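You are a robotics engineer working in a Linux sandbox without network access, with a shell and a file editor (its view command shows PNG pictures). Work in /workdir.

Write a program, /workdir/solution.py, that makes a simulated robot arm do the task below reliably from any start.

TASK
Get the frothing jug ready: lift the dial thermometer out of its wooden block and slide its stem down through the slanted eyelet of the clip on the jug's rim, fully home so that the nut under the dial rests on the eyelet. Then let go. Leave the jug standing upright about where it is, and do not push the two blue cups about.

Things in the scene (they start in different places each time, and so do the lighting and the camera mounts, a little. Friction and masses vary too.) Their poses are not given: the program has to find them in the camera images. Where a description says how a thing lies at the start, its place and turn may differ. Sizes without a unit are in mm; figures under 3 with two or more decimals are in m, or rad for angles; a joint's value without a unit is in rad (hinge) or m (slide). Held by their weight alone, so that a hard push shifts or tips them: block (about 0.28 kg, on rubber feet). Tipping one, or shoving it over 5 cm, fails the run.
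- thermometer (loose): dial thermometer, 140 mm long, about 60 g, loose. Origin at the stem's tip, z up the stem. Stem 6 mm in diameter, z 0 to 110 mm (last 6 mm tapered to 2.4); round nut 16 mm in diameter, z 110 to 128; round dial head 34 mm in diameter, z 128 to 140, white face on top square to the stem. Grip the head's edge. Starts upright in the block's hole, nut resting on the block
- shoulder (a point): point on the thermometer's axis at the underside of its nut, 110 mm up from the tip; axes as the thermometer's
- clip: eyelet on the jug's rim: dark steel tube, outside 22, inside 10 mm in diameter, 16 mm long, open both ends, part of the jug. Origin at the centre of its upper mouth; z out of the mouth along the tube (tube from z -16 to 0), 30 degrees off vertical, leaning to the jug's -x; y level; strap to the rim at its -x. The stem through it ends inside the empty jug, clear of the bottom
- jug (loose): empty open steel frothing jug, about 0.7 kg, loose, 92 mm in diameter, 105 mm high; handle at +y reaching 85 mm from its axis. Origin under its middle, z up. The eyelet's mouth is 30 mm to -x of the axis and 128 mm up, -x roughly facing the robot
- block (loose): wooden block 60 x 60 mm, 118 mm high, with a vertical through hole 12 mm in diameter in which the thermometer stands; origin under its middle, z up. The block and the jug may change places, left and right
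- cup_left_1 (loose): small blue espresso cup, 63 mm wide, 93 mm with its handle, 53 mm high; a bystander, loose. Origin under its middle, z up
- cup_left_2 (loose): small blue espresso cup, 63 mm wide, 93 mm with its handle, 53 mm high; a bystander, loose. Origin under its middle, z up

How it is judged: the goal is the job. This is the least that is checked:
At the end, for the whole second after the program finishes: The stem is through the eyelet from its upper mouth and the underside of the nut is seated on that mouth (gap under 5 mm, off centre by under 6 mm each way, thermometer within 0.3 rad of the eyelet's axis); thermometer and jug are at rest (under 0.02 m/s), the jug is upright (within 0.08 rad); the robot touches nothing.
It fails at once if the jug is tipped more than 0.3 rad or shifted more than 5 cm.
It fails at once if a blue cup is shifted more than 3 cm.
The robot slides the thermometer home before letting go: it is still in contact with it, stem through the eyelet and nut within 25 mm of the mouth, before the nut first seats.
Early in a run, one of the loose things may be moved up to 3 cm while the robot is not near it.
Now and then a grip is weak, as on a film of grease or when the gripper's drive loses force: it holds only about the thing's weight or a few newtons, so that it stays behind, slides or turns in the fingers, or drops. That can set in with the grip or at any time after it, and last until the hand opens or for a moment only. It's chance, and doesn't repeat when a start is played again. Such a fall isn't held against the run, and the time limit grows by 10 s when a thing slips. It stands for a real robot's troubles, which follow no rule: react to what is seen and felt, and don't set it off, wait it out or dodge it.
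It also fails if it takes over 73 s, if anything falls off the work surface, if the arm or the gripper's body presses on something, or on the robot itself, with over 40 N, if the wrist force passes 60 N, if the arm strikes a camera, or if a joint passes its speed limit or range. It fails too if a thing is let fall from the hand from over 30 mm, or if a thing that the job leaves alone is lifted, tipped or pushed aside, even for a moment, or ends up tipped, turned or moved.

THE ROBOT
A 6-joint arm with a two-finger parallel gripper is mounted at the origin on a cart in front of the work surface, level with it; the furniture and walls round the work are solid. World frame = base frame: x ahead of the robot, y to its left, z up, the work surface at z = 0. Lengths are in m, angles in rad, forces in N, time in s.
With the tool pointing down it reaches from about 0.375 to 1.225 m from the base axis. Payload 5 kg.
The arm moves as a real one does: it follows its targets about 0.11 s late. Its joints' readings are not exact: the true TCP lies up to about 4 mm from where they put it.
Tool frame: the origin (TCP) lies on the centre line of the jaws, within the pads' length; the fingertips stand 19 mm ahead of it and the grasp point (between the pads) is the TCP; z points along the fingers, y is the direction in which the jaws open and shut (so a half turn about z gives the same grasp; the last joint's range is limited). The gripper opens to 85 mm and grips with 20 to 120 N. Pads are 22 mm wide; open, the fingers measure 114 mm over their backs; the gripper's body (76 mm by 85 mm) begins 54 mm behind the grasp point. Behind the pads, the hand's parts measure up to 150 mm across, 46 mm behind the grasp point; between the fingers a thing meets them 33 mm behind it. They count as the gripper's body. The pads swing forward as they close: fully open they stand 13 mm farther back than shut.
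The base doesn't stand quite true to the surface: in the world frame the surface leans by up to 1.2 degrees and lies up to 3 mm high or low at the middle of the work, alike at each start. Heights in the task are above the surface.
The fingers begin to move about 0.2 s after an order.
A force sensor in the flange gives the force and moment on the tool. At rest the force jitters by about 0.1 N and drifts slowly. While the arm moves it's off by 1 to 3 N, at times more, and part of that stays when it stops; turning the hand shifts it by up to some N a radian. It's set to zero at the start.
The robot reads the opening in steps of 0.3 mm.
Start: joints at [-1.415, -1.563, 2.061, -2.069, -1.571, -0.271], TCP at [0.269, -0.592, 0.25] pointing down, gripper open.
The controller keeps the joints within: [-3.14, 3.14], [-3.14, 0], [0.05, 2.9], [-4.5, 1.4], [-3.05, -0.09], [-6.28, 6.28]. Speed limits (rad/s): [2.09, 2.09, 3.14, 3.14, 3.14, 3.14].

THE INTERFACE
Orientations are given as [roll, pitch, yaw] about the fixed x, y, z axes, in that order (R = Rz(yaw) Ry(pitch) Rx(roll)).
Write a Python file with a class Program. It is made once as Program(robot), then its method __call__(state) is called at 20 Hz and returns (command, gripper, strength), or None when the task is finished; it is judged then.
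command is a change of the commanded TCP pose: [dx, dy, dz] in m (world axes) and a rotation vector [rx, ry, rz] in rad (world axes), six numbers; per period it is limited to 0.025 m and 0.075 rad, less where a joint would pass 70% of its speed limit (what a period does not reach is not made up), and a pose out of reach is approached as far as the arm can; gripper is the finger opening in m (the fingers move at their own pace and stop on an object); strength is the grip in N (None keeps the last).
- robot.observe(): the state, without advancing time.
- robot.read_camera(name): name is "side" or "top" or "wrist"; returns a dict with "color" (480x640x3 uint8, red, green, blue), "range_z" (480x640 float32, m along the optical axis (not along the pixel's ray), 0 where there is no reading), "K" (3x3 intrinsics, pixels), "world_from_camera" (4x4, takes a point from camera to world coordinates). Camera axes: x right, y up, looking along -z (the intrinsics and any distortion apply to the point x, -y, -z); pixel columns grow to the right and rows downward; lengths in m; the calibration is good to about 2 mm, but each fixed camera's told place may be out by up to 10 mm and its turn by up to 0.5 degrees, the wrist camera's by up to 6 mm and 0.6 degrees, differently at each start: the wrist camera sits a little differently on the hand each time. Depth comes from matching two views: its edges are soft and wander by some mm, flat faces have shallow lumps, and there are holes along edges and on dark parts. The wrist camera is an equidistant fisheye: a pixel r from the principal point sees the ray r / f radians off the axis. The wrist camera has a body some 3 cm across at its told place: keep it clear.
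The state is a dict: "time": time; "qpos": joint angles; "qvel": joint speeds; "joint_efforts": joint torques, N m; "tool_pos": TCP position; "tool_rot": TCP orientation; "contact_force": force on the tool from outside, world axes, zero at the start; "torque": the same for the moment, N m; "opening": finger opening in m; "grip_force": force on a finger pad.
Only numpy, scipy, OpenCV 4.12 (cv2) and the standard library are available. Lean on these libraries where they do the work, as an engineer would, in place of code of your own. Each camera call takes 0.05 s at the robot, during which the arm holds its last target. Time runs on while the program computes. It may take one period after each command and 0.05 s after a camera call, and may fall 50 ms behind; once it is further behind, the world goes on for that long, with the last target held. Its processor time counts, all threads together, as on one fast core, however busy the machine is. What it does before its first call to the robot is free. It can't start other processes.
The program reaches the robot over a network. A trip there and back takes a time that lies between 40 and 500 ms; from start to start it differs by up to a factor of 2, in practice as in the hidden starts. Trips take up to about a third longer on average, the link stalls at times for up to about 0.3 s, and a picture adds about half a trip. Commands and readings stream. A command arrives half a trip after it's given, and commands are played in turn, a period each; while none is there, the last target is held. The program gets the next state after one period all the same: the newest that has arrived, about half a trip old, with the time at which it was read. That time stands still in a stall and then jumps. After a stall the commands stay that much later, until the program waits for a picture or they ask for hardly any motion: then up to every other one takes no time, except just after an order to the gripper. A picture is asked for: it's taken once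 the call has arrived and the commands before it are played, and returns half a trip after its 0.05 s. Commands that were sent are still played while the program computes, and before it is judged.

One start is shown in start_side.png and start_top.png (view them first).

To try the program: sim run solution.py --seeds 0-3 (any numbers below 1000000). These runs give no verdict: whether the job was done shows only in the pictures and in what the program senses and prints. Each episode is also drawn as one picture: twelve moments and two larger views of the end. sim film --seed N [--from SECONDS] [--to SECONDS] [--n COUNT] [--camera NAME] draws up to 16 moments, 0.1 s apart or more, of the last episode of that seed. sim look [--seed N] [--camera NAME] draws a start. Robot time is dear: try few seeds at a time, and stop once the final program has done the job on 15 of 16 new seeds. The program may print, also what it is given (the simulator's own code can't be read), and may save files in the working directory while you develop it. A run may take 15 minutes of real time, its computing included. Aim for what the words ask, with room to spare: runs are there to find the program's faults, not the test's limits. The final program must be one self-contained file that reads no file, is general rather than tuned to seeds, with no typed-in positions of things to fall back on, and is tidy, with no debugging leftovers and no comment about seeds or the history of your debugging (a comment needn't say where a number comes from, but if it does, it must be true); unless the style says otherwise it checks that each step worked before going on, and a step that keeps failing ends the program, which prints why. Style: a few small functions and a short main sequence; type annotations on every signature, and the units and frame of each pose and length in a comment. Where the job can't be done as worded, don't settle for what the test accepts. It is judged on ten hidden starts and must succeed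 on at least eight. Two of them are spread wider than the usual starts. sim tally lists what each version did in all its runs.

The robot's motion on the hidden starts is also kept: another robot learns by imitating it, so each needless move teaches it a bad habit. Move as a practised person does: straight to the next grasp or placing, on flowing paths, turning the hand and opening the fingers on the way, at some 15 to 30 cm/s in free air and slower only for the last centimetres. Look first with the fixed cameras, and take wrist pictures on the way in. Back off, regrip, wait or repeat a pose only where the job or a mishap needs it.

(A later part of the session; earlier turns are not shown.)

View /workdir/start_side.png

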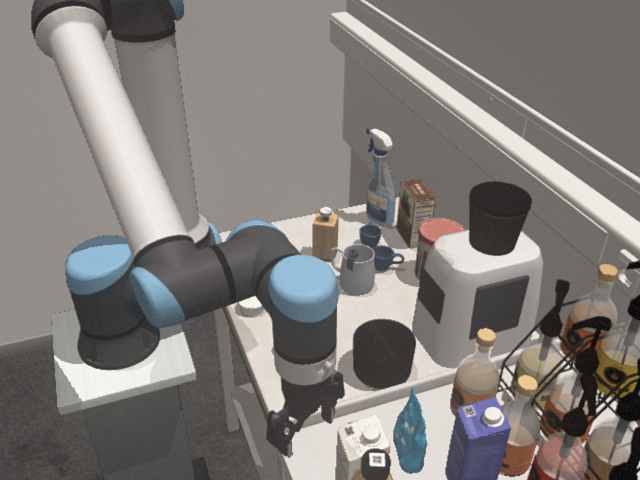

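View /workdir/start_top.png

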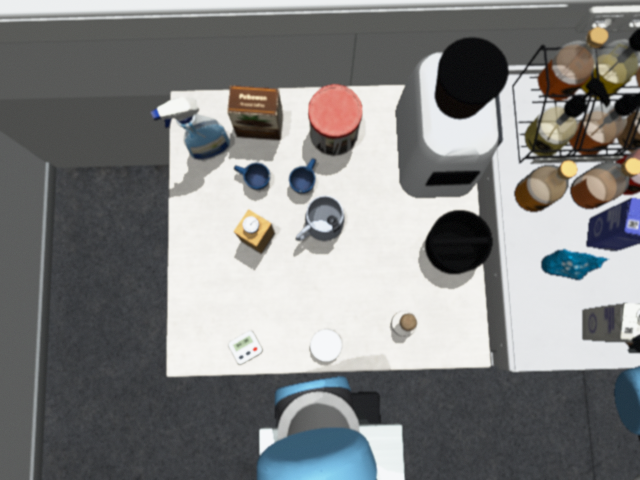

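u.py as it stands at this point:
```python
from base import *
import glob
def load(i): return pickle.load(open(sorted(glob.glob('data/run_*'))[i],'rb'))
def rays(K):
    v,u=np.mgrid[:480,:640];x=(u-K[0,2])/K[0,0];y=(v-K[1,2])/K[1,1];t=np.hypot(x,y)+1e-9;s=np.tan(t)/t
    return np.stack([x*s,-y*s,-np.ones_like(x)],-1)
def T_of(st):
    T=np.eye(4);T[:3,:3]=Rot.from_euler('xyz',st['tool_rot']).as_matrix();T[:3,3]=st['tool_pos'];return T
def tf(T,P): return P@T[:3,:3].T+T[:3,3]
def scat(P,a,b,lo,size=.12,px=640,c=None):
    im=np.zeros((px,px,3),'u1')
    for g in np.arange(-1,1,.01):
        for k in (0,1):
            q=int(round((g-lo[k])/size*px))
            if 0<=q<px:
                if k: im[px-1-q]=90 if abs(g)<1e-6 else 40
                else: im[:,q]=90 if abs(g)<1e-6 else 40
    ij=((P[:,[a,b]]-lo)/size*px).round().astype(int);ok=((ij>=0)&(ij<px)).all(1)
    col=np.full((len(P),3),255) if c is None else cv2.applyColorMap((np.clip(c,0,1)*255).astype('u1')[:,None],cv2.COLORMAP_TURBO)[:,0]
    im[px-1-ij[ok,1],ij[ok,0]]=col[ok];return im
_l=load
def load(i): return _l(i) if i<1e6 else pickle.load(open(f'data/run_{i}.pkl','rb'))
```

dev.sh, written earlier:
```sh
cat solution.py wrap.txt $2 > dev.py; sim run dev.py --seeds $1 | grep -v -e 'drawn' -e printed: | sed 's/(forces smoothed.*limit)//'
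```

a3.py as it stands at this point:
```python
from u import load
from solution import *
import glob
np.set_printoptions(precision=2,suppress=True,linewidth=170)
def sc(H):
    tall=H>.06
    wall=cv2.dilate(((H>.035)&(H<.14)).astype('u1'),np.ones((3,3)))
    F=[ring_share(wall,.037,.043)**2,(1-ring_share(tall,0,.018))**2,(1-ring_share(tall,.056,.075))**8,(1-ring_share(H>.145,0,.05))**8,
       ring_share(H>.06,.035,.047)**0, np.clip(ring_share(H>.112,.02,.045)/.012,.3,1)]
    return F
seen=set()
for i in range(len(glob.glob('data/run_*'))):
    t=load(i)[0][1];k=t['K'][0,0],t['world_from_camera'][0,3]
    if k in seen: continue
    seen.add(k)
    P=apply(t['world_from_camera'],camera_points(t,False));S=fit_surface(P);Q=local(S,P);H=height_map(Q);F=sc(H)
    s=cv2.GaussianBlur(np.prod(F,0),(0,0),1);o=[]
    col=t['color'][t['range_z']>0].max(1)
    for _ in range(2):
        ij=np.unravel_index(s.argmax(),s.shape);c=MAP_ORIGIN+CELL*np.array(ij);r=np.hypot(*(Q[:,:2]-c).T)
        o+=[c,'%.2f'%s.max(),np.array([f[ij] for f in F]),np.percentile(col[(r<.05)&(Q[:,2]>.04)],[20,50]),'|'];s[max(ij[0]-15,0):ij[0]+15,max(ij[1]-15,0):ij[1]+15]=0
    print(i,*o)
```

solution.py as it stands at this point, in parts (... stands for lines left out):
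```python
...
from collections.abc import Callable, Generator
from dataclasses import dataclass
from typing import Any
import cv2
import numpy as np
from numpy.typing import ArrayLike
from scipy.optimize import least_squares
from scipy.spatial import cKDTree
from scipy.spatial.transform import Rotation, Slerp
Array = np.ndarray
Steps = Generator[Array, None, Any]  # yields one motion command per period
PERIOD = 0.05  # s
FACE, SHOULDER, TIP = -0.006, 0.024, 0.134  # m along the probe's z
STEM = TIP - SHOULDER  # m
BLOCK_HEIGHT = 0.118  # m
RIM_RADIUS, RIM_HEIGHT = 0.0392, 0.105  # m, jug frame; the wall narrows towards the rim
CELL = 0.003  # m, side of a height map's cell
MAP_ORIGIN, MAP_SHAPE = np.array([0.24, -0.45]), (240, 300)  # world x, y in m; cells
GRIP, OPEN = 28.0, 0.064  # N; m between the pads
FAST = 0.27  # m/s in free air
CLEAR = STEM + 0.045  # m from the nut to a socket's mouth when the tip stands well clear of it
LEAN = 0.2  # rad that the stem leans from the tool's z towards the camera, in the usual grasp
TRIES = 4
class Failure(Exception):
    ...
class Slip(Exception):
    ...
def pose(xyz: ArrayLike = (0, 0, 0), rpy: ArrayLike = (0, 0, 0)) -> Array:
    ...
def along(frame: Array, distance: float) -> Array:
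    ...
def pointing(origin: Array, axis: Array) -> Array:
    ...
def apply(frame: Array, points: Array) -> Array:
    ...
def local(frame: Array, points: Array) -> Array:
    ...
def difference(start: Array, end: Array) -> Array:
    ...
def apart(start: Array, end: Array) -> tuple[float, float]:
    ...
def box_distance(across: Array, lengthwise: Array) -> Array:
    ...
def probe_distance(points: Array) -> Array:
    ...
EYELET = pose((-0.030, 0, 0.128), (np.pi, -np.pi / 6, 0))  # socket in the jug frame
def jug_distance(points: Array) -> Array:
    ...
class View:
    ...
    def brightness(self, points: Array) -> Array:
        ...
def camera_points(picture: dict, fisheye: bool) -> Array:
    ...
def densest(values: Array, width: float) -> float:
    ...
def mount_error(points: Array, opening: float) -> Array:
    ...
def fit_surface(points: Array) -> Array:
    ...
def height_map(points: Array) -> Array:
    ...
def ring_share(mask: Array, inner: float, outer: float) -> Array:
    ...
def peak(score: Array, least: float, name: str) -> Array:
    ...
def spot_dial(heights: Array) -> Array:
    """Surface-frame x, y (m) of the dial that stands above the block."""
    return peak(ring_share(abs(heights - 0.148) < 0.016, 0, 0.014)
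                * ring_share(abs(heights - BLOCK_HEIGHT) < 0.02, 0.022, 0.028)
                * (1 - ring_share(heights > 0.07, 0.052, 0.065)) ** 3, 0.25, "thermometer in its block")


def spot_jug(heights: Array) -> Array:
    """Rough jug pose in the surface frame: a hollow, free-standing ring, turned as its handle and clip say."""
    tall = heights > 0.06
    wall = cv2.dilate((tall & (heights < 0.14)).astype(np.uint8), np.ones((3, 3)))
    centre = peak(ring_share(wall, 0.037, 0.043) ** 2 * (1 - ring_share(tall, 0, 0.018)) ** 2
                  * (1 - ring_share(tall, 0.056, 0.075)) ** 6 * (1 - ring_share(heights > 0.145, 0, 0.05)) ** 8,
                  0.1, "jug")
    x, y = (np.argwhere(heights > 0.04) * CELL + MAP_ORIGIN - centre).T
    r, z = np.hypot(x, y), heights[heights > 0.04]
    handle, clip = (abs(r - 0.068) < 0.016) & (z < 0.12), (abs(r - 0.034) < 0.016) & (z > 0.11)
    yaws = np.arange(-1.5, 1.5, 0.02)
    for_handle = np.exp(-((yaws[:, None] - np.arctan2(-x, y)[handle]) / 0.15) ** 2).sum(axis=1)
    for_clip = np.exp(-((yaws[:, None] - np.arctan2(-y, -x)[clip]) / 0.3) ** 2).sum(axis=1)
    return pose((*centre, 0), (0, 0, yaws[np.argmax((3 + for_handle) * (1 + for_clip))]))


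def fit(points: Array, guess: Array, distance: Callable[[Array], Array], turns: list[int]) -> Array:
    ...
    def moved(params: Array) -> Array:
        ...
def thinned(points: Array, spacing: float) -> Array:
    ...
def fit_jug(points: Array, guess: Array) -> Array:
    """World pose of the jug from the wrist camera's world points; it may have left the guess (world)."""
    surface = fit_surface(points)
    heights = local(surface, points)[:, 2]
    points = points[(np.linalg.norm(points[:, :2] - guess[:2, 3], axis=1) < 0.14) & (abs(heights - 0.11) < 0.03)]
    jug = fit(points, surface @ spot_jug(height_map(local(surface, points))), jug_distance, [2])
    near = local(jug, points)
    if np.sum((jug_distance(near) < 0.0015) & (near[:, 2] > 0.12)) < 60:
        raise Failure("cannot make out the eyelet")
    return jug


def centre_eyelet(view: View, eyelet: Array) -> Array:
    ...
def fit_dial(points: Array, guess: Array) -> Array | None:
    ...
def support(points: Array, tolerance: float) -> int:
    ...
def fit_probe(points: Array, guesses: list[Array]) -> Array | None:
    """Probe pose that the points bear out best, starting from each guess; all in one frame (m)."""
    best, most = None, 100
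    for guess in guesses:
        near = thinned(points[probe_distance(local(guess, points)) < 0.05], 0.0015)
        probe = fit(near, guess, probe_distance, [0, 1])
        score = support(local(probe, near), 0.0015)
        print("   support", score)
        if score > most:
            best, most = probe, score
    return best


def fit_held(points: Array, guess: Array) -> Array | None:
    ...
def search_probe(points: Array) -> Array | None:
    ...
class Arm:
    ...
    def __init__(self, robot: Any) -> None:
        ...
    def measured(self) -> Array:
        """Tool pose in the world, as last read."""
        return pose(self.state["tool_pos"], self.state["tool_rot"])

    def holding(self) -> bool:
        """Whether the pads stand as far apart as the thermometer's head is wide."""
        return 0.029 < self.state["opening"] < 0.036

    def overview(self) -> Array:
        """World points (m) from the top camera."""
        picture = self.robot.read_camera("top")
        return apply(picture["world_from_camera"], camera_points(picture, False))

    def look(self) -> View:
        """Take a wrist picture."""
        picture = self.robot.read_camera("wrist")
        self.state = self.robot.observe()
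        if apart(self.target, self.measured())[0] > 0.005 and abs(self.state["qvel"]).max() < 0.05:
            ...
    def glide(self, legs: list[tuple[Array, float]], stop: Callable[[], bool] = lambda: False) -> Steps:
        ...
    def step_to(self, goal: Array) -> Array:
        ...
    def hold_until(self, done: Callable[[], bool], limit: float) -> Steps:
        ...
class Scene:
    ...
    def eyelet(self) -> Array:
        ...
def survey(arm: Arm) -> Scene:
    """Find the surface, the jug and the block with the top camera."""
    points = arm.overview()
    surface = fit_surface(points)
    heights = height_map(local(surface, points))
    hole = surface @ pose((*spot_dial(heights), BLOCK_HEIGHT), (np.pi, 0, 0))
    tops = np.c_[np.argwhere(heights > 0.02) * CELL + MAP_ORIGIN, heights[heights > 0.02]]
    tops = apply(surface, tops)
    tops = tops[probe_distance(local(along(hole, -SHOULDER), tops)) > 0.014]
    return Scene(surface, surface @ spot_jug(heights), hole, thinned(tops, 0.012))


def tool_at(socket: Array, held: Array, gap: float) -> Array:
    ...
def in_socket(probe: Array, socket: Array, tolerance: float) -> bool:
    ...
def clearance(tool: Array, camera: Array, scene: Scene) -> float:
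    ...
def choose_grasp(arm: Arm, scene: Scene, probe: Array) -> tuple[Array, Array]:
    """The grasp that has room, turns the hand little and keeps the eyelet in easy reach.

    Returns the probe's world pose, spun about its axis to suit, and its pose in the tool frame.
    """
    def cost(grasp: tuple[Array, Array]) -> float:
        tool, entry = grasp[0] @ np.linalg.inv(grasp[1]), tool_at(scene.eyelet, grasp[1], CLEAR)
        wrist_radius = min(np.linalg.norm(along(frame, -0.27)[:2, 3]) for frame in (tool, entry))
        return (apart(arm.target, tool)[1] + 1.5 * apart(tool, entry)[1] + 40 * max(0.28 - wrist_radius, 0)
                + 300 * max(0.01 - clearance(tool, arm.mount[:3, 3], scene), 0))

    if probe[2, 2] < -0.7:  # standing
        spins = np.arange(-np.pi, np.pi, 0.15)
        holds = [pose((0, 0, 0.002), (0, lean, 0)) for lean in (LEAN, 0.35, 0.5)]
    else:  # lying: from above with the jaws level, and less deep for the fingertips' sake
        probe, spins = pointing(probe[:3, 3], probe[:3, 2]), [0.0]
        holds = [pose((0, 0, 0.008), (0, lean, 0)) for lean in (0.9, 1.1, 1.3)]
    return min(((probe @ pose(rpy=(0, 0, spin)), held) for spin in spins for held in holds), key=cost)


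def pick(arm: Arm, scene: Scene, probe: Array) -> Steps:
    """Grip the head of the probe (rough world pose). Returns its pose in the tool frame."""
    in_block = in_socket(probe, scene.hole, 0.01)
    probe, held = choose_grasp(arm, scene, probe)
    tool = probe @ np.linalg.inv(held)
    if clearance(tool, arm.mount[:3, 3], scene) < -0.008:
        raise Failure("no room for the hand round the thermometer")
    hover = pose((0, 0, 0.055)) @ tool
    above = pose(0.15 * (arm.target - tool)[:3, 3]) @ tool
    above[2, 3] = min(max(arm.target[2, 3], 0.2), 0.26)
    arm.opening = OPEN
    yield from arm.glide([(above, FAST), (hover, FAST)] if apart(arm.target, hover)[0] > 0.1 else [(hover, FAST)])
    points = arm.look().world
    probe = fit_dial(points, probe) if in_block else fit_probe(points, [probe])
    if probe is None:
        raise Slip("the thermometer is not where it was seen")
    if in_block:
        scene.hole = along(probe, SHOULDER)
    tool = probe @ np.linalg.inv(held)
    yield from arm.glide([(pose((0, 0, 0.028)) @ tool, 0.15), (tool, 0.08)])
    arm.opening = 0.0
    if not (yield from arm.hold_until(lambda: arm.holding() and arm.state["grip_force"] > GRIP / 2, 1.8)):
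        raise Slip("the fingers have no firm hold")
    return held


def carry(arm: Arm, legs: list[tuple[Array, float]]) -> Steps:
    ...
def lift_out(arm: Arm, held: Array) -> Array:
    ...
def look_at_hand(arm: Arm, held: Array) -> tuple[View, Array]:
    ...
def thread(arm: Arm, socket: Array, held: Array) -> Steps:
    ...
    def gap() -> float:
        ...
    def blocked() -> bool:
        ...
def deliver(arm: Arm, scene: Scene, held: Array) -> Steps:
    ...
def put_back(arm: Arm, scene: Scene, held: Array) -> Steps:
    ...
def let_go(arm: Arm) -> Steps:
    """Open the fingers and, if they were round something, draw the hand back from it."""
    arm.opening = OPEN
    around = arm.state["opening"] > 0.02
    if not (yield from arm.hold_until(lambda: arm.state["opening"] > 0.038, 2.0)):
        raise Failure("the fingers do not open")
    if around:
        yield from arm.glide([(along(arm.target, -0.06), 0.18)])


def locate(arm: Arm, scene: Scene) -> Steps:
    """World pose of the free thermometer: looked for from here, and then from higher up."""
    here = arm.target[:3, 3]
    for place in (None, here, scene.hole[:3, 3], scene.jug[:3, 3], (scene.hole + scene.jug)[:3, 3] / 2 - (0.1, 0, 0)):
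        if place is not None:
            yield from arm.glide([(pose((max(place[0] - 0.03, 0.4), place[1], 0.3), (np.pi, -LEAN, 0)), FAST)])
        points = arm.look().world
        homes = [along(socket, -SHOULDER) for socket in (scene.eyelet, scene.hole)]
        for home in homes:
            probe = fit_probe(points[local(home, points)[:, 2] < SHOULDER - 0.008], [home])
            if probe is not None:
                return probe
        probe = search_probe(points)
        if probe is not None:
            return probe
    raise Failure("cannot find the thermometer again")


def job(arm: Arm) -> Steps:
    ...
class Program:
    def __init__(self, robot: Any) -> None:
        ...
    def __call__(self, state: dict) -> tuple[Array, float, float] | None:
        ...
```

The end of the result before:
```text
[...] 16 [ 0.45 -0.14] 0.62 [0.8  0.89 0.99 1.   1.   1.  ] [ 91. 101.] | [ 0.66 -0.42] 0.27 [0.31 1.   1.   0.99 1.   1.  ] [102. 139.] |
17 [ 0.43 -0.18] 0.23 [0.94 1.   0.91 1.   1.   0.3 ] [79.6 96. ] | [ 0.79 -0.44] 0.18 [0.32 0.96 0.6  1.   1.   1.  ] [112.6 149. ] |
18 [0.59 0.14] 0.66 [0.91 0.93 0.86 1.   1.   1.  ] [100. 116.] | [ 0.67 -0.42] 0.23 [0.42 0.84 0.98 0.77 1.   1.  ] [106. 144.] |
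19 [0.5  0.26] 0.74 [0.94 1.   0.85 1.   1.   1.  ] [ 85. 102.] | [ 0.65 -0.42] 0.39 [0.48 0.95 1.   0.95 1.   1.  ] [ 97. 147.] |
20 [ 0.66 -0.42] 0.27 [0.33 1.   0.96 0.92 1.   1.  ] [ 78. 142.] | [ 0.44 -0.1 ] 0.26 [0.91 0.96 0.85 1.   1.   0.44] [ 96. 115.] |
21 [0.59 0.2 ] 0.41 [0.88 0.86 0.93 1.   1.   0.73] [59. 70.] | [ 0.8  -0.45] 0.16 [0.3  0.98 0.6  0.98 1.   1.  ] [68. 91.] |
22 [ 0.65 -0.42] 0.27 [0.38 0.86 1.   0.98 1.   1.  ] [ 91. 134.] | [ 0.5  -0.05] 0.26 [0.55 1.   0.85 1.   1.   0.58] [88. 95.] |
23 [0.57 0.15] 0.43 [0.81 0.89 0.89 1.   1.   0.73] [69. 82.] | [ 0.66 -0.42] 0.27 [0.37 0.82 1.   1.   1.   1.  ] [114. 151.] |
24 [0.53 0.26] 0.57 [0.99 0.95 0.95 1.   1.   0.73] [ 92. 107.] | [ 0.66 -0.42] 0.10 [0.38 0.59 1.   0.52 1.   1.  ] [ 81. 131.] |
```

```bash
cd /workdir; python3 - <<'E'
s=open('a3.py').read()
i=s.index("    F=[ring");j=s.index("    return F")
s=s[:i]+"""    F=[ring_share(wall,.037,.043)**3,(1-ring_share(tall,0,.018))**2,(1-ring_share(tall,.056,.075))**10,(1-ring_share(H>.145,0,.05))**8,
       ring_share(abs(H)<.02,.056,.075)]
"""+s[j:]
open('a3.py','w').write(s)
E
python3 a3.py
```

```text
0 [0.61 0.25] 0.64 [0.97 1.   0.95 1.   0.77] [65.  76.5] | [ 0.52 -0.26] 0.10 [0.27 1.   0.61 1.   0.71] [ 7. 13.] |
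1 [ 0.46 -0.12] 0.65 [1.   1.   0.84 1.   0.9 ] [61. 81.] | [ 0.52 -0.28] 0.06 [0.21 1.   0.51 1.   0.64] [ 8. 14.] |
2 [0.54 0.25] 0.65 [0.98 1.   0.92 1.   0.8 ] [65. 75.] | [ 0.53 -0.29] 0.19 [0.49 1.   0.69 1.   0.7 ] [ 9. 16.] |
3 [ 0.64 -0.08] 0.62 [0.98 1.   0.98 1.   0.74] [63. 87.] | [ 0.53 -0.28] 0.16 [0.48 1.   0.53 1.   0.69] [10. 15.] |
7 [ 0.6  -0.11] 0.63 [0.84 1.   1.   1.   0.81] [80. 96.] | [ 0.53 -0.28] 0.09 [0.32 0.98 0.51 1.   0.69] [11. 15.] |
9 [0.52 0.17] 0.57 [0.85 0.95 0.87 1.   0.88] [66. 81.] | [ 0.58 -0.32] 0.06 [0.46 1.   0.37 1.   0.42] [4. 8.] |
13 [ 0.7  -0.02] 0.40 [0.89 0.91 0.88 1.   0.67] [86. 97.] | [ 0.53 -0.29] 0.17 [0.44 1.   0.57 1.   0.74] [50. 53.] |
14 [0.61 0.13] 0.47 [0.78 0.96 0.87 1.   0.83] [43.6 55. ] | [ 0.53 -0.28] 0.09 [0.33 1.   0.43 1.   0.68] [ 5. 11.] |
15 [0.56 0.25] 0.65 [0.97 0.96 0.99 1.   0.76] [63. 78.] | [ 0.58 -0.31] 0.09 [0.64 1.   0.35 1.   0.48] [5. 9.] |
16 [ 0.45 -0.14] 0.47 [0.71 0.89 0.99 1.   0.9 ] [ 91. 101.] | [ 0.53 -0.27] 0.08 [0.26 1.   0.51 1.   0.69] [24. 27.] |
17 [ 0.43 -0.18] 0.59 [0.92 1.   0.9  1.   0.85] [80. 97.] | [ 0.51 -0.28] 0.08 [0.35 1.   0.35 1.   0.65] [10. 15.] |
18 [0.59 0.14] 0.50 [0.87 0.93 0.83 1.   0.85] [100. 116.] | [ 0.53 -0.27] 0.10 [0.41 1.   0.42 1.   0.73] [46. 50.] |
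19 [0.5  0.26] 0.52 [0.92 1.   0.81 1.   0.78] [ 85. 102.] | [ 0.53 -0.27] 0.18 [0.37 1.   0.79 1.   0.71] [ 8. 14.] |
20 [ 0.44 -0.1 ] 0.51 [0.87 0.96 0.82 1.   0.88] [ 96. 115.] | [ 0.53 -0.27] 0.11 [0.36 1.   0.53 1.   0.74] [48. 52.] |
21 [0.59 0.2 ] 0.45 [0.78 0.93 0.91 1.   0.75] [59.8 70. ] | [ 0.52 -0.29] 0.11 [0.4  1.   0.49 1.   0.71] [ 8. 14.] |
22 [ 0.5  -0.05] 0.27 [0.43 1.   0.83 1.   0.82] [88. 94.] | [ 0.52 -0.27] 0.21 [0.55 1.   0.62 1.   0.75] [46. 49.] |
23 [0.57 0.15] 0.42 [0.72 0.89 0.87 1.   0.86] [69. 82.] | [ 0.53 -0.27] 0.12 [0.29 1.   0.72 1.   0.72] [10. 15.] |
24 [0.54 0.26] 0.67 [0.98 1.   0.93 1.   0.78] [ 92. 107.] | [ 0.59 -0.3 ] 0.11 [0.47 1.   0.55 1.   0.5 ] [6. 9.] |
```

```bash
cd /workdir; python3 - <<'E'
s=open('solution.py').read()
i=s.index("    tall = heights > 0.06");j=s.index("    x, y = (np.argwhere(heights > 0.04)")
s=s[:i]+'''    tall = heights > 0.06
    wall = cv2.dilate(((heights > 0.035) & (heights < 0.14)).astype(np.uint8), np.ones((3, 3)))
    wall = np.maximum(wall, 0.7 * (heights < -0.5))  # the thin rim may leave holes in the depth
    hollow = (1 - ring_share(tall, 0, 0.018)) ** 2 * (1 - ring_share(heights > 0.145, 0, 0.05)) ** 8
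    alone = (1 - ring_share(tall, 0.056, 0.075)) ** 10 * ring_share(abs(heights) < 0.02, 0.056, 0.075)
    centre = peak(ring_share(wall, 0.037, 0.043) ** 3 * hollow * alone * weights, 0.03, "jug")
'''+s[j:]
s=s.replace('''def spot_jug(heights: Array) -> Array:
    """Rough jug pose in the surface frame: a hollow, free-standing ring, turned as its handle and clip say."""''','''def spot_jug(heights: Array, weights: Array | float = 1.0) -> Array:
    """Rough jug pose in the surface frame: a hollow, free-standing ring, turned as its handle and clip say.

    The weights, from 0 to 1, tell how likely each cell of the height map is to be its middle.
    """''')
s=s.replace('''    def overview(self) -> Array:
        """World points (m) from the top camera."""
        picture = self.robot.read_camera("top")
        return apply(picture["world_from_camera"], camera_points(picture, False))
''','''    def overview(self) -> tuple[Array, Array]:
        """World points (m) from the top camera, and their grey levels."""
        picture = self.robot.read_camera("top")
        greys = picture["color"][picture["range_z"] > 0].mean(axis=1)
        return apply(picture["world_from_camera"], camera_points(picture, False)), greys
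''')
s=s.replace("    points = arm.overview()\n","    points, greys = arm.overview()\n")
s=s.replace('''    tops = np.c_[np.argwhere(heights > 0.02) * CELL + MAP_ORIGIN, heights[heights > 0.02]]
    tops = apply(surface, tops)
''','''    black = height_map(local(surface, points[greys < 0.24 * np.percentile(greys, 90)])) > -0.5
    jug = surface @ spot_jug(heights, 1 - 0.9 * ring_share(black, 0, 0.045))  # steel is not black
    tops = apply(surface, np.c_[np.argwhere(heights > 0.02) * CELL + MAP_ORIGIN, heights[heights > 0.02]])
''').replace("Scene(surface, surface @ spot_jug(heights), hole","Scene(surface, jug, hole")
i=s.index("    surface = fit_surface(points)\n    heights = local(surface, points)[:, 2]");j=s.index("    near = local(jug, points)\n    if np.sum")
s=s[:i]+'''    surface = fit_surface(points)
    points = points[np.linalg.norm(points[:, :2] - guess[:2, 3], axis=1) < 0.13]
    level = local(surface, points)
    jug = surface @ spot_jug(height_map(level[level[:, 2] < 0.14]))
    jug = fit(points[abs(level[:, 2] - 0.11) < 0.03], jug, jug_distance, [2])
'''+s[j:]
open('solution.py','w').write(s)
E
cat > a3.py <<'E'
from u import load,T_of
import solution
from solution import *
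import glob
np.set_printoptions(precision=3,suppress=True,linewidth=170)
pk=solution.peak
def peak2(score,least,name):
    s=cv2.GaussianBlur(score,(0,0),1);ij=np.unravel_index(s.argmax(),s.shape);m=s.max();s[max(ij[0]-15,0):ij[0]+15,max(ij[1]-15,0):ij[1]+15]=0
    print(name[:3],'%.2f/%.2f'%(m,s.max()),end=' ');return pk(score,least,name)
solution.peak=peak2
class R:
    def __init__(s,p): s.p=p;s.i=0
    def observe(s): return s.p[max(s.i-1,0)]['st']
    def read_camera(s,n): s.i+=1;return s.p[s.i-1]
for i in range(9,len(glob.glob('data/run_*'))):
    pics=load(i)[0];print(i,end=' ');r=R(pics);arm=Arm(r);sc=survey(arm);print(sc.jug[:2,3],sc.hole[:2,3],end=' ')
    try:
        r.i=3;v=arm.look();j=fit_jug(v.world,sc.jug);print(difference(sc.jug,j),np.sum((jug_distance(local(j,v.world))<.0015)&(local(j,v.world)[:,2]>.12)))
    except Exception as e: print(e)
E
python3 a3.py
```

```text
9 the 0.82/0.08 jug 0.61/0.11 [0.522 0.177] [ 0.518 -0.124] jug 0.45/0.07 [-0.011  0.003  0.001  0.009  0.01  -0.041] 333
10 the 0.68/0.08 jug 0.65/0.09 [ 0.465 -0.12 ] [0.516 0.236] jug 0.41/0.11 [0.006 0.007 0.002 0.015 0.    0.075] 375
11 the 0.79/0.05 jug 0.67/0.18 [ 0.642 -0.078] [0.494 0.263] jug 0.42/0.14 [-0.015 -0.001 -0.009  0.003  0.009  0.005] 286
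12 the 0.90/0.05 jug 0.71/0.14 [ 0.603 -0.108] [0.525 0.185] jug 0.43/0.15 [-0.008  0.01  -0.008  0.018 -0.001  0.109] 343
13 the 0.76/0.07 jug 0.47/0.12 [ 0.702 -0.012] [0.494 0.263] jug 0.42/0.17 [-0.011  0.009 -0.001  0.015  0.01   0.066] 350
14 the 0.92/0.06 jug 0.48/0.12 [0.615 0.135] [ 0.427 -0.124] jug 0.44/0.14 [-0.013  0.001 -0.007  0.002  0.02   0.028] 338
15 the 0.66/0.05 jug 0.66/0.11 [0.561 0.255] [ 0.614 -0.061] jug 0.42/0.09 [-0.011 -0.008  0.001  0.01   0.012  0.011] 338
16 the 0.64/0.07 jug 0.65/0.12 [ 0.453 -0.138] [0.677 0.229] jug 0.45/0.16 [-0.002  0.005 -0.002  0.01  -0.001 -0.001] 304
17 the 0.82/0.06 jug 0.64/0.08 [ 0.435 -0.186] [0.468 0.284] jug 0.39/0.14 [ 0.005  0.008 -0.004  0.009  0.006 -0.085] 287
18 the 0.80/0.09 jug 0.57/0.17 [0.591 0.138] [ 0.524 -0.07 ] jug 0.40/0.15 [-0.018 -0.001 -0.016 -0.002  0.01  -0.102] 325
19 the 0.58/0.07 jug 0.57/0.15 [0.507 0.267] [ 0.608 -0.162] jug 0.42/0.08 [-0.008 -0.009  0.005  0.017  0.01   0.004] 350
20 the 0.77/0.08 jug 0.58/0.14 [ 0.447 -0.096] [0.546 0.209] jug 0.10/0.08 cannot make out the eyelet
21 the 0.72/0.05 jug 0.52/0.10 [0.591 0.207] [ 0.572 -0.181] jug 0.42/0.11 [-0.001  0.01  -0.009  0.009  0.01   0.01 ] 311
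22 the 0.83/0.06 jug 0.33/0.13 [ 0.51  -0.057] [0.606 0.173] jug 0.25/0.09 [ 0.001  0.002  0.003  0.006 -0.001  0.053] 92
23 the 0.80/0.06 jug 0.56/0.16 [0.573 0.153] [ 0.527 -0.115] jug 0.46/0.08 [-0.014 -0.005  0.004  0.009  0.011 -0.112] 388
24 the 0.68/0.38 jug 0.69/0.18 [0.537 0.258] [ 0.5   -0.163] jug 0.45/0.07 [-0.014 -0.009 -0.003  0.012  0.008 -0.062] 330
```

```bash
cd /workdir; python3 - <<'E'
s=open('solution.py').read()
s=s.replace("abs(heights - BLOCK_HEIGHT) < 0.02, 0.022, 0.028)","abs(heights - BLOCK_HEIGHT) < 0.016, 0.022, 0.028)").replace("0.052, 0.065)) ** 3, 0.25,","0.046, 0.06)) ** 3, 0.1,")
s=s.replace('''    """Open the fingers and, if they were round something, draw the hand back from it."""
    arm.opening = OPEN
    around = arm.state["opening"] > 0.02
''','''    """Open the fingers and, if they are down among the things, draw the hand back."""
    arm.opening = OPEN
''').replace("    if around:\n","    if arm.target[2, 3] < 0.19:\n")
open('solution.py','w').write(s)
E
python3 a3.py | cut -c1-30
cat > drop.txt <<'E'
_P2=Program
class Program(_P2):
    n=0
    def __call__(s,st):
        c=super().__call__(st)
        if s.n or (s.arm.holding() and st['grip_force']>10): s.n+=1
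        if c is not None and DROP<=s.n<DROP+7: c=(c[0],0.0358,c[2])
        return c
E
for x in "1 20" "14 21" "30 22" "38 23" "72 24"; do set -- $x; (echo "DROP=$1"; cat drop.txt) > d.txt; echo DROP $1; bash dev.sh $2 d.txt; done
```

```text
9 the 0.80/0.06 jug 0.61/0.11 
10 the 0.65/0.07 jug 0.65/0.09
11 the 0.74/0.03 jug 0.67/0.18
12 the 0.86/0.05 jug 0.71/0.14
13 the 0.72/0.05 jug 0.47/0.12
14 the 0.86/0.05 jug 0.48/0.12
15 the 0.62/0.03 jug 0.66/0.11
16 the 0.61/0.06 jug 0.65/0.12
17 the 0.79/0.04 jug 0.64/0.08
18 the 0.73/0.06 jug 0.57/0.17
19 the 0.57/0.06 jug 0.57/0.15
20 the 0.72/0.07 jug 0.58/0.14
21 the 0.67/0.05 jug 0.52/0.10
22 the 0.77/0.05 jug 0.33/0.13
23 the 0.75/0.06 jug 0.56/0.16
24 the 0.65/0.29 jug 0.69/0.18
DROP 1
seed 20: ran (18.34 s, 0.72 s of it while the program computed)
  peaks : {'wrist_N': 10.51, 'joint_speed': 0.26}
    Starting over: the thermometer slipped out of the fingers.
       support 0
       support 674
       at [-0.1924  0.1097 -0.0873] 0.526 [ 0.426 -0.148  0.141] [-0.    0.01 -1.  ]
       support 1149
       support 1149
       edge [0. 0. 0.] 0.1
    held [-0.0004 -0.0002  0.0007  0.0067  0.0017 -0.0034] eyelet [-0.0063  0.0115 -0.0105  0.012   0.0102 -0.0309] [0.527 0.074 0.128] 0.48
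       thread gap -0.0 force [ 0.1 -2.6 -7.3]
       support 753
       at [-0.0008 -0.0002 -0.0004] 0.011 [0.516 0.067 0.149] [ 0.4   0.3  -0.86]
    The thermometer is home in the eyelet.
    log 1799215661992633283
1 run
DROP 14
seed 21: ran (20.43 s, 0.66 s of it while the program computed)
  peaks : {'wrist_N': 9.21, 'joint_speed': 0.27}
    Starting over: the thermometer slipped out of the fingers.
       support 0
       support 544
       at [-0.129  -0.0665 -0.0457] 0.531 [0.516 0.084 0.142] [ 0.    0.01 -1.  ]
       support 1013
       support 1013
       edge [ 0.00025 -0.00075  0.     ] 0.5
    held [-0.0007  0.0003  0.0003 -0.0048  0.0001  0.001 ] eyelet [-0.0137 -0.0012 -0.0171 -0.005   0.0087  0.018 ] [ 0.624 -0.005  0.126] 0.2
       thread gap 0.0013 force [-0.2  1.1 -6. ]
       support 779
       at [-0.0005 -0.     -0.0007] 0.006 [ 0.612 -0.003  0.147] [ 0.5  -0.07 -0.86]
    The thermometer is home in the eyelet.
    log 1799215690812689007
1 run
DROP 30
seed 22: ran (16.97 s, 1.36 s of it while the program computed)
  peaks : {'wrist_N': 2.81, 'joint_speed': 0.31}
    Starting over: the thermometer is gone from the fingers.
       support 0
       support 0
       support -126
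       support -74
       support -178
       support -29
       support -152
       support 0
       support 0
       support -217
       support -97
       support -10
       support -164
       support -45
       support 0
       support 0
       support -81
       support 15
       support -145
       support -227
       support -89
       support 0
       support 0
       support -140
       support -28
       support -169
       support -115
       support -97
       support 0
       support 0
       support -21
       support -41
       support -24
       support -83
       support -80
    Stopped: cannot find the thermometer again
    log 1799215719699936672
1 run
DROP 38
seed 23: ran (11.62 s, 0.72 s of it while the program computed)
  peaks : {'wrist_N': 2.55, 'joint_speed': 0.3}
    Starting over: the thermometer is gone from the fingers.
       support 0
       support 0
       support 107
       support -11
       support 2
       support -63
       support -135
       at [-0.0546  0.2775  0.1054] 1.486 [ 0.662 -0.386  0.009] [ 0.01  1.   -0.07]
    Stopped: no room for the hand round the thermometer
    log 1799215757491285333
1 run
DROP 72
seed 24: ran (20.4 s, 0.92 s of it while the program computed)
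  peaks : {'wrist_N': 3.47, 'joint_speed': 0.39}
       support 979
       support 979
       edge [ 0.00125 -0.0005   0.     ] 0.63
    held [-0.0006  0.      0.0007 -0.0071 -0.0079  0.0014] eyelet [ 0.0042 -0.0123  0.0029  0.0087  0.006  -0.0528] [0.412 0.259 0.128] 0.19
       thread gap 0.1086 force [-0.1 -1.3 -0.7]
    Starting over: the thermometer slipped on the way in.
       support 0
       support 0
       support -71
       support 0
       support 0
       support -25
       support -43
       support -163
       support -268
       support 0
       support 0
       support -10
       support 62
       support -82
       support 19
       support -90
       support 0
       support 0
       support 63
       support -80
       support -183
       support -86
       support 53
       support 0
       support 0
       support -11
       support -83
       support -7
       support 33
       support -49
    Stopped: cannot find the thermometer again
    log 1799215783513861046
1 run
```

```bash
cd /workdir; python3 -c "
from u import *
rows=[]
for i in (1799215719699936672,1799215757491285333,1799215783513861046):
    ps=[p['color'][...,::-1] for p in load(i)[0][3:]];print(len(ps));ps=(ps[1:]+[ps[0]*0]*3)[:3];rows.append(np.hstack(ps))
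cv2.imwrite('m.png',np.vstack(rows))
a=[cv2.imread(sorted(glob.glob(f'pics/film_*_{s}.png'))[-1])[675:,600:] for s in (22,23,24)]
cv2.imwrite('m2.png',np.hstack(a))"
```

View /workdir/m.png

View /workdir/m2.png

```text
6
2
6
```

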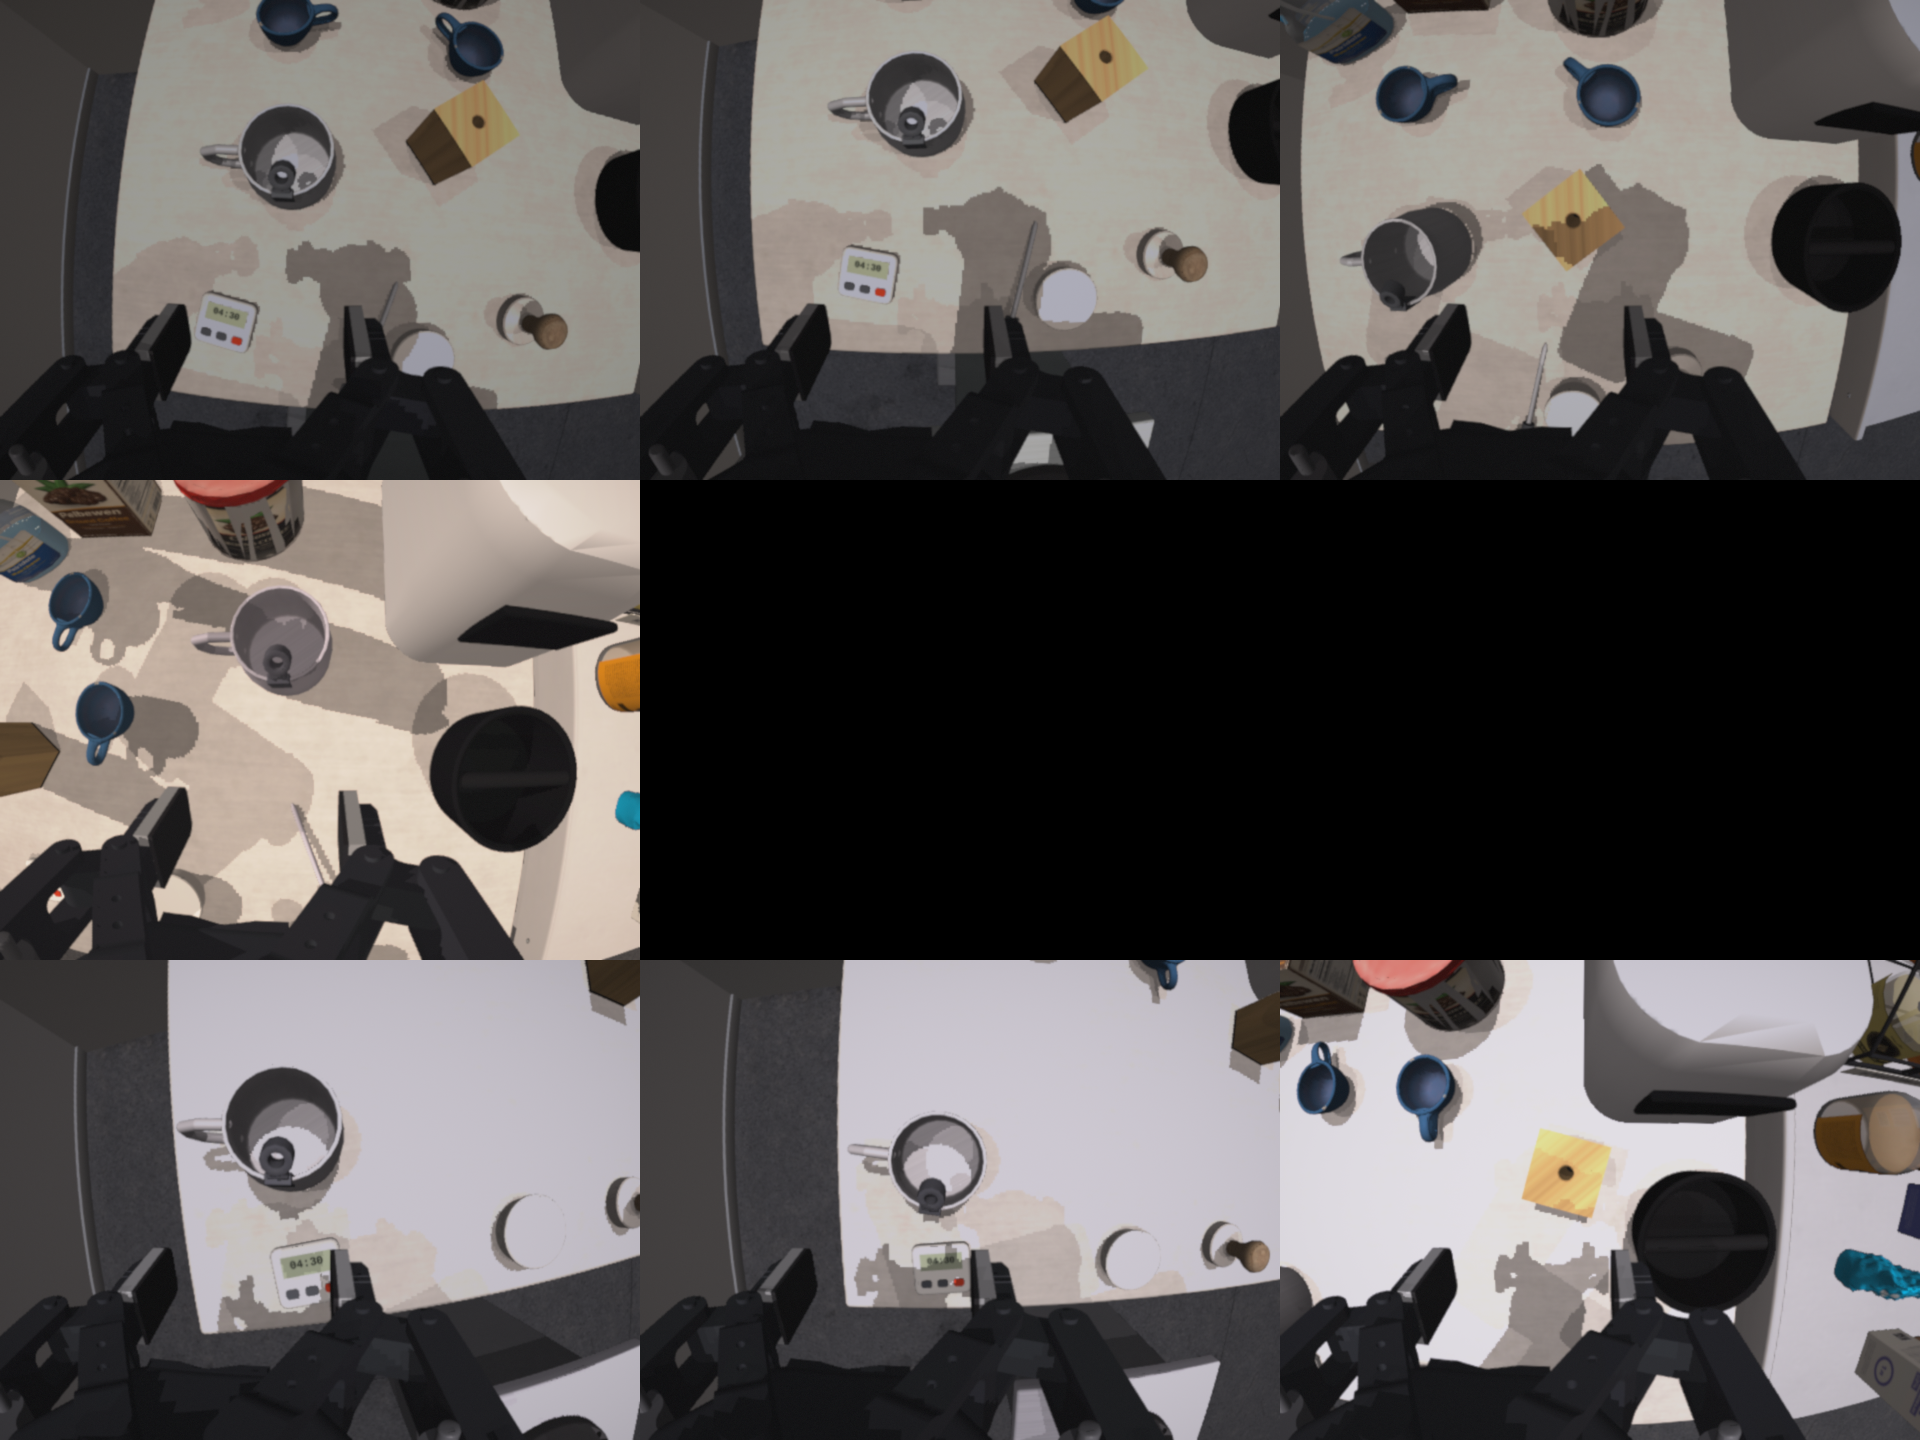

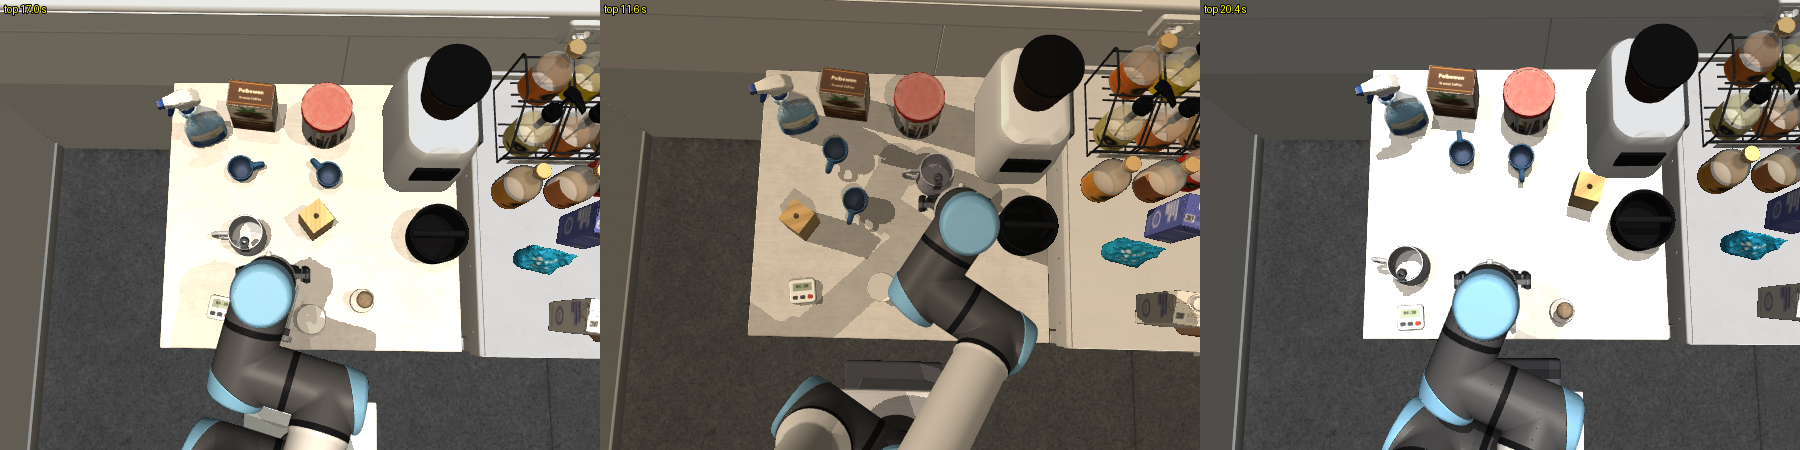

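```bash
cd /workdir; python3 - <<'E'
s=open('solution.py').read()
def rep(a,b):
    global s
    assert s.count(a)==1,a
    s=s.replace(a,b)
def between(a,b,new):
    global s
    i=s.index(a);j=s.index(b,i);s=s[:i]+new+s[j:]
rep('''    tops = tops[probe_distance(local(along(hole, -SHOULDER), tops)) > 0.014]
''','''    on_block = np.linalg.norm(tops[:, :2] - hole[:2, 3], axis=1) < 0.045
    tops[on_block, 2] = np.minimum(tops[on_block, 2], hole[2, 3])  # the thermometer is no obstacle
''')
between("    def cost(grasp","def pick(",'''    def shortfall(grasp: tuple[Array, Array]) -> float:
        """By how much (m) the hand lacks room, or the wrist its distance from the base."""
        tool = grasp[0] @ np.linalg.inv(grasp[1])
        entry, home = (tool_at(scene.eyelet, grasp[1], gap) for gap in (CLEAR, 0.0))
        wrist_at_grasp, wrist_at_entry = (np.linalg.norm(along(frame, -0.27)[:2, 3]) for frame in (tool, entry))
        room = min(clearance(frame, arm.mount[:3, 3], scene) for frame in (tool, home))
        return max(0.005 - room, 0) + max(0.35 - wrist_at_grasp, 0) / 3 + max(0.28 - wrist_at_entry, 0) / 8

    def cost(grasp: tuple[Array, Array]) -> float:
        tool, home = grasp[0] @ np.linalg.inv(grasp[1]), tool_at(scene.eyelet, grasp[1], 0.0)
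        return apart(arm.target, tool)[1] + 1.5 * apart(tool, home)[1] + 2 * grasp[1][0, 2] + 300 * shortfall(grasp)

    if probe[2, 2] < -0.7:  # standing
        spins = np.arange(-np.pi, np.pi, 0.2)
        holds = [pose((0, 0, 0.002), (0, lean, 0)) for lean in (LEAN, 0.35, 0.5)]
    else:  # lying: from above with the jaws level, and less deep for the fingertips' sake
        probe, spins = pointing(probe[:3, 3], probe[:3, 2]), [0.0]
        holds = [pose((0, 0, 0.008), (0, lean, 0)) for lean in np.arange(0.9, 1.7, 0.15)]
    best = min(((probe @ pose(rpy=(0, 0, spin)), held) for spin in spins for held in holds), key=cost)
    print("   grasp", best[1][0, 2].round(2), round(shortfall(best), 4))
    if shortfall(best) > 0.015:
        raise Failure("the hand cannot get round the thermometer where it is")
    return best


''')
rep('''    if clearance(tool, arm.mount[:3, 3], scene) < -0.008:
        raise Failure("no room for the hand round the thermometer")
''','')
between("    here = arm.target[:3, 3]\n","        points = arm.look().world\n        homes",'''    here = arm.target[1, 3]
    # Tool poses, world: a dropped thermometer topples towards the robot, where the fingers would hide it.
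    lookouts = [pose((x, y, 0.3), (np.pi, tilt, 0)) for x, tilt in ((0.42, 0.1), (0.52, -0.3)) for y in (here, -here)]
    for lookout in [None] + lookouts:
        if lookout is not None:
            yield from arm.glide([(lookout, FAST)])
''')
rep("        print(\"   support\", score)\n","        if score > 30: print(\"   support\", score)\n")
open('solution.py','w').write(s)
E
cat > a4.py <<'E'
exec(open('a3.py').read().split('for i in range(9')[0].replace('solution.peak=peak2',''))
import time
for i in range(9,len(glob.glob('data/run_*'))):
    pics=load(i)[0];r=R(pics);arm=Arm(r);sc=survey(arm);t=time.time();p,h=choose_grasp(arm,sc,along(sc.hole,-SHOULDER));print(i,sc.hole[:2,3],sc.jug[:2,3],np.arctan2(p[1,0],p[0,0]).round(2),np.arctan2(sc.jug[1,0],sc.jug[0,0]).round(2),round(time.time()-t,2))
E
python3 a4.py | paste - -
for x in "38 23" "30 22" "26 25" "24 26"; do set -- $x; (echo "DROP=$1"; cat drop.txt) > d.txt; echo DROP $1; bash dev.sh $2 d.txt; done
```

```text
   grasp 0.2 0.0	9 [ 0.518 -0.124] [0.522 0.177] -0.46 -0.1 0.2
   grasp 0.2 0.0	10 [0.516 0.236] [ 0.465 -0.12 ] -0.86 -0.46 0.19
   grasp 0.2 0.0	11 [0.497 0.263] [ 0.642 -0.078] -0.66 -0.18 0.19
   grasp 0.2 0.0	12 [0.525 0.185] [ 0.603 -0.108] -0.46 -0.06 0.16
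   grasp 0.2 0.0	13 [0.494 0.263] [ 0.702 -0.012] -0.26 0.26 0.16
   grasp 0.2 0.0	14 [ 0.427 -0.124] [0.615 0.135] -0.46 0.1 0.16
   grasp 0.2 0.0	15 [ 0.614 -0.061] [0.561 0.255] -0.66 -0.28 0.16
   grasp 0.2 0.0	16 [0.677 0.229] [ 0.453 -0.138] -0.26 0.18 0.2
   grasp 0.2 0.0	17 [0.468 0.284] [ 0.435 -0.186] -1.06 -0.72 0.2
   grasp 0.2 0.0	18 [ 0.524 -0.07 ] [0.591 0.138] -0.66 -0.34 0.16
   grasp 0.2 0.0	19 [ 0.608 -0.162] [0.507 0.267] 0.34 0.48 0.16
   grasp 0.34 0.0	20 [0.546 0.209] [ 0.447 -0.096] -0.46 -0.18 0.17
   grasp 0.2 0.0	21 [ 0.572 -0.181] [0.591 0.207] 0.34 0.42 0.16
   grasp 0.2 0.0	22 [0.606 0.173] [ 0.51  -0.057] -0.26 0.16 0.16
   grasp 0.2 0.0	23 [ 0.527 -0.115] [0.573 0.153] -0.66 -0.18 0.16
   grasp 0.2 0.0	24 [ 0.5   -0.163] [0.537 0.258] -0.26 0.12 0.17
   grasp 0.2 0.0	25 [ 0.426 -0.163] [0.558 0.081] 0.14 0.62 0.16
   grasp 0.2 0.0	26 [0.524 0.091] [ 0.669 -0.006] -0.66 -0.16 0.16
   grasp 0.2 0.0	27 [ 0.581 -0.016] [0.546 0.156] -0.46 0.08 0.16
   grasp 0.2 0.0	28 [0.548 0.239] [ 0.681 -0.084] -0.46 0.02 0.16
   grasp 0.2 0.0009	29 [ 0.611 -0.157] [0.438 0.27 ] -1.06 -0.08 0.16
DROP 38
seed 23: ran (17.99 s, 1.8 s of it while the program computed)
  peaks : {'wrist_N': 2.49, 'joint_speed': 0.33}
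       grasp 0.2 0.0
    Starting over: the thermometer is gone from the fingers.
       support 40
       support 52
       support 94
       support 37
    Stopped: cannot find the thermometer again
    log 1799215870698190949
1 run
DROP 30
seed 22: ran (14.49 s, 0.82 s of it while the program computed)
  peaks : {'wrist_N': 2.5, 'joint_speed': 0.3}
       grasp 0.2 0.0
    Starting over: the thermometer is gone from the fingers.
       support 36
       support 68
       support 150
       at [-0.0059  0.6291  0.1141] 2.461 [ 0.614 -0.467  0.006] [ 0.15 -0.1   0.98]
       grasp 1.0 0.0551
    Stopped: the hand cannot get round the thermometer where it is
    log 1799215902019612810
1 run
DROP 26
seed 25: stopped at 14.10 s: the force at the wrist passed 60 N (14.1 s, 1.33 s of it while the program computed)
  peaks : {'wrist_N': 63.47, 'joint_speed': 0.48}
       grasp 0.2 0.0
    Starting over: the thermometer slipped out of the fingers.
       support 63
       support 116
       at [ 0.075  -0.1056  0.0651] 0.601 [0.57  0.014 0.127] [-0.05 -0.08 -1.  ]
       grasp 0.2 0.0
       support 432
1 run
DROP 24
seed 26: stopped at 13.97 s: the force at the wrist passed 60 N (13.97 s, 0.97 s of it while the program computed)
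  peaks : {'wrist_N': 65.25, 'joint_speed': 0.46}
       grasp 0.34 0.0
    Starting over: the thermometer is gone from the fingers.
       support 81
       support 266
       support 158
       at [ 0.026  -0.1232  0.0456] 0.541 [0.506 0.095 0.125] [-0.02 -0.05 -1.  ]
       grasp 0.34 0.0066
       support 379
1 run
```

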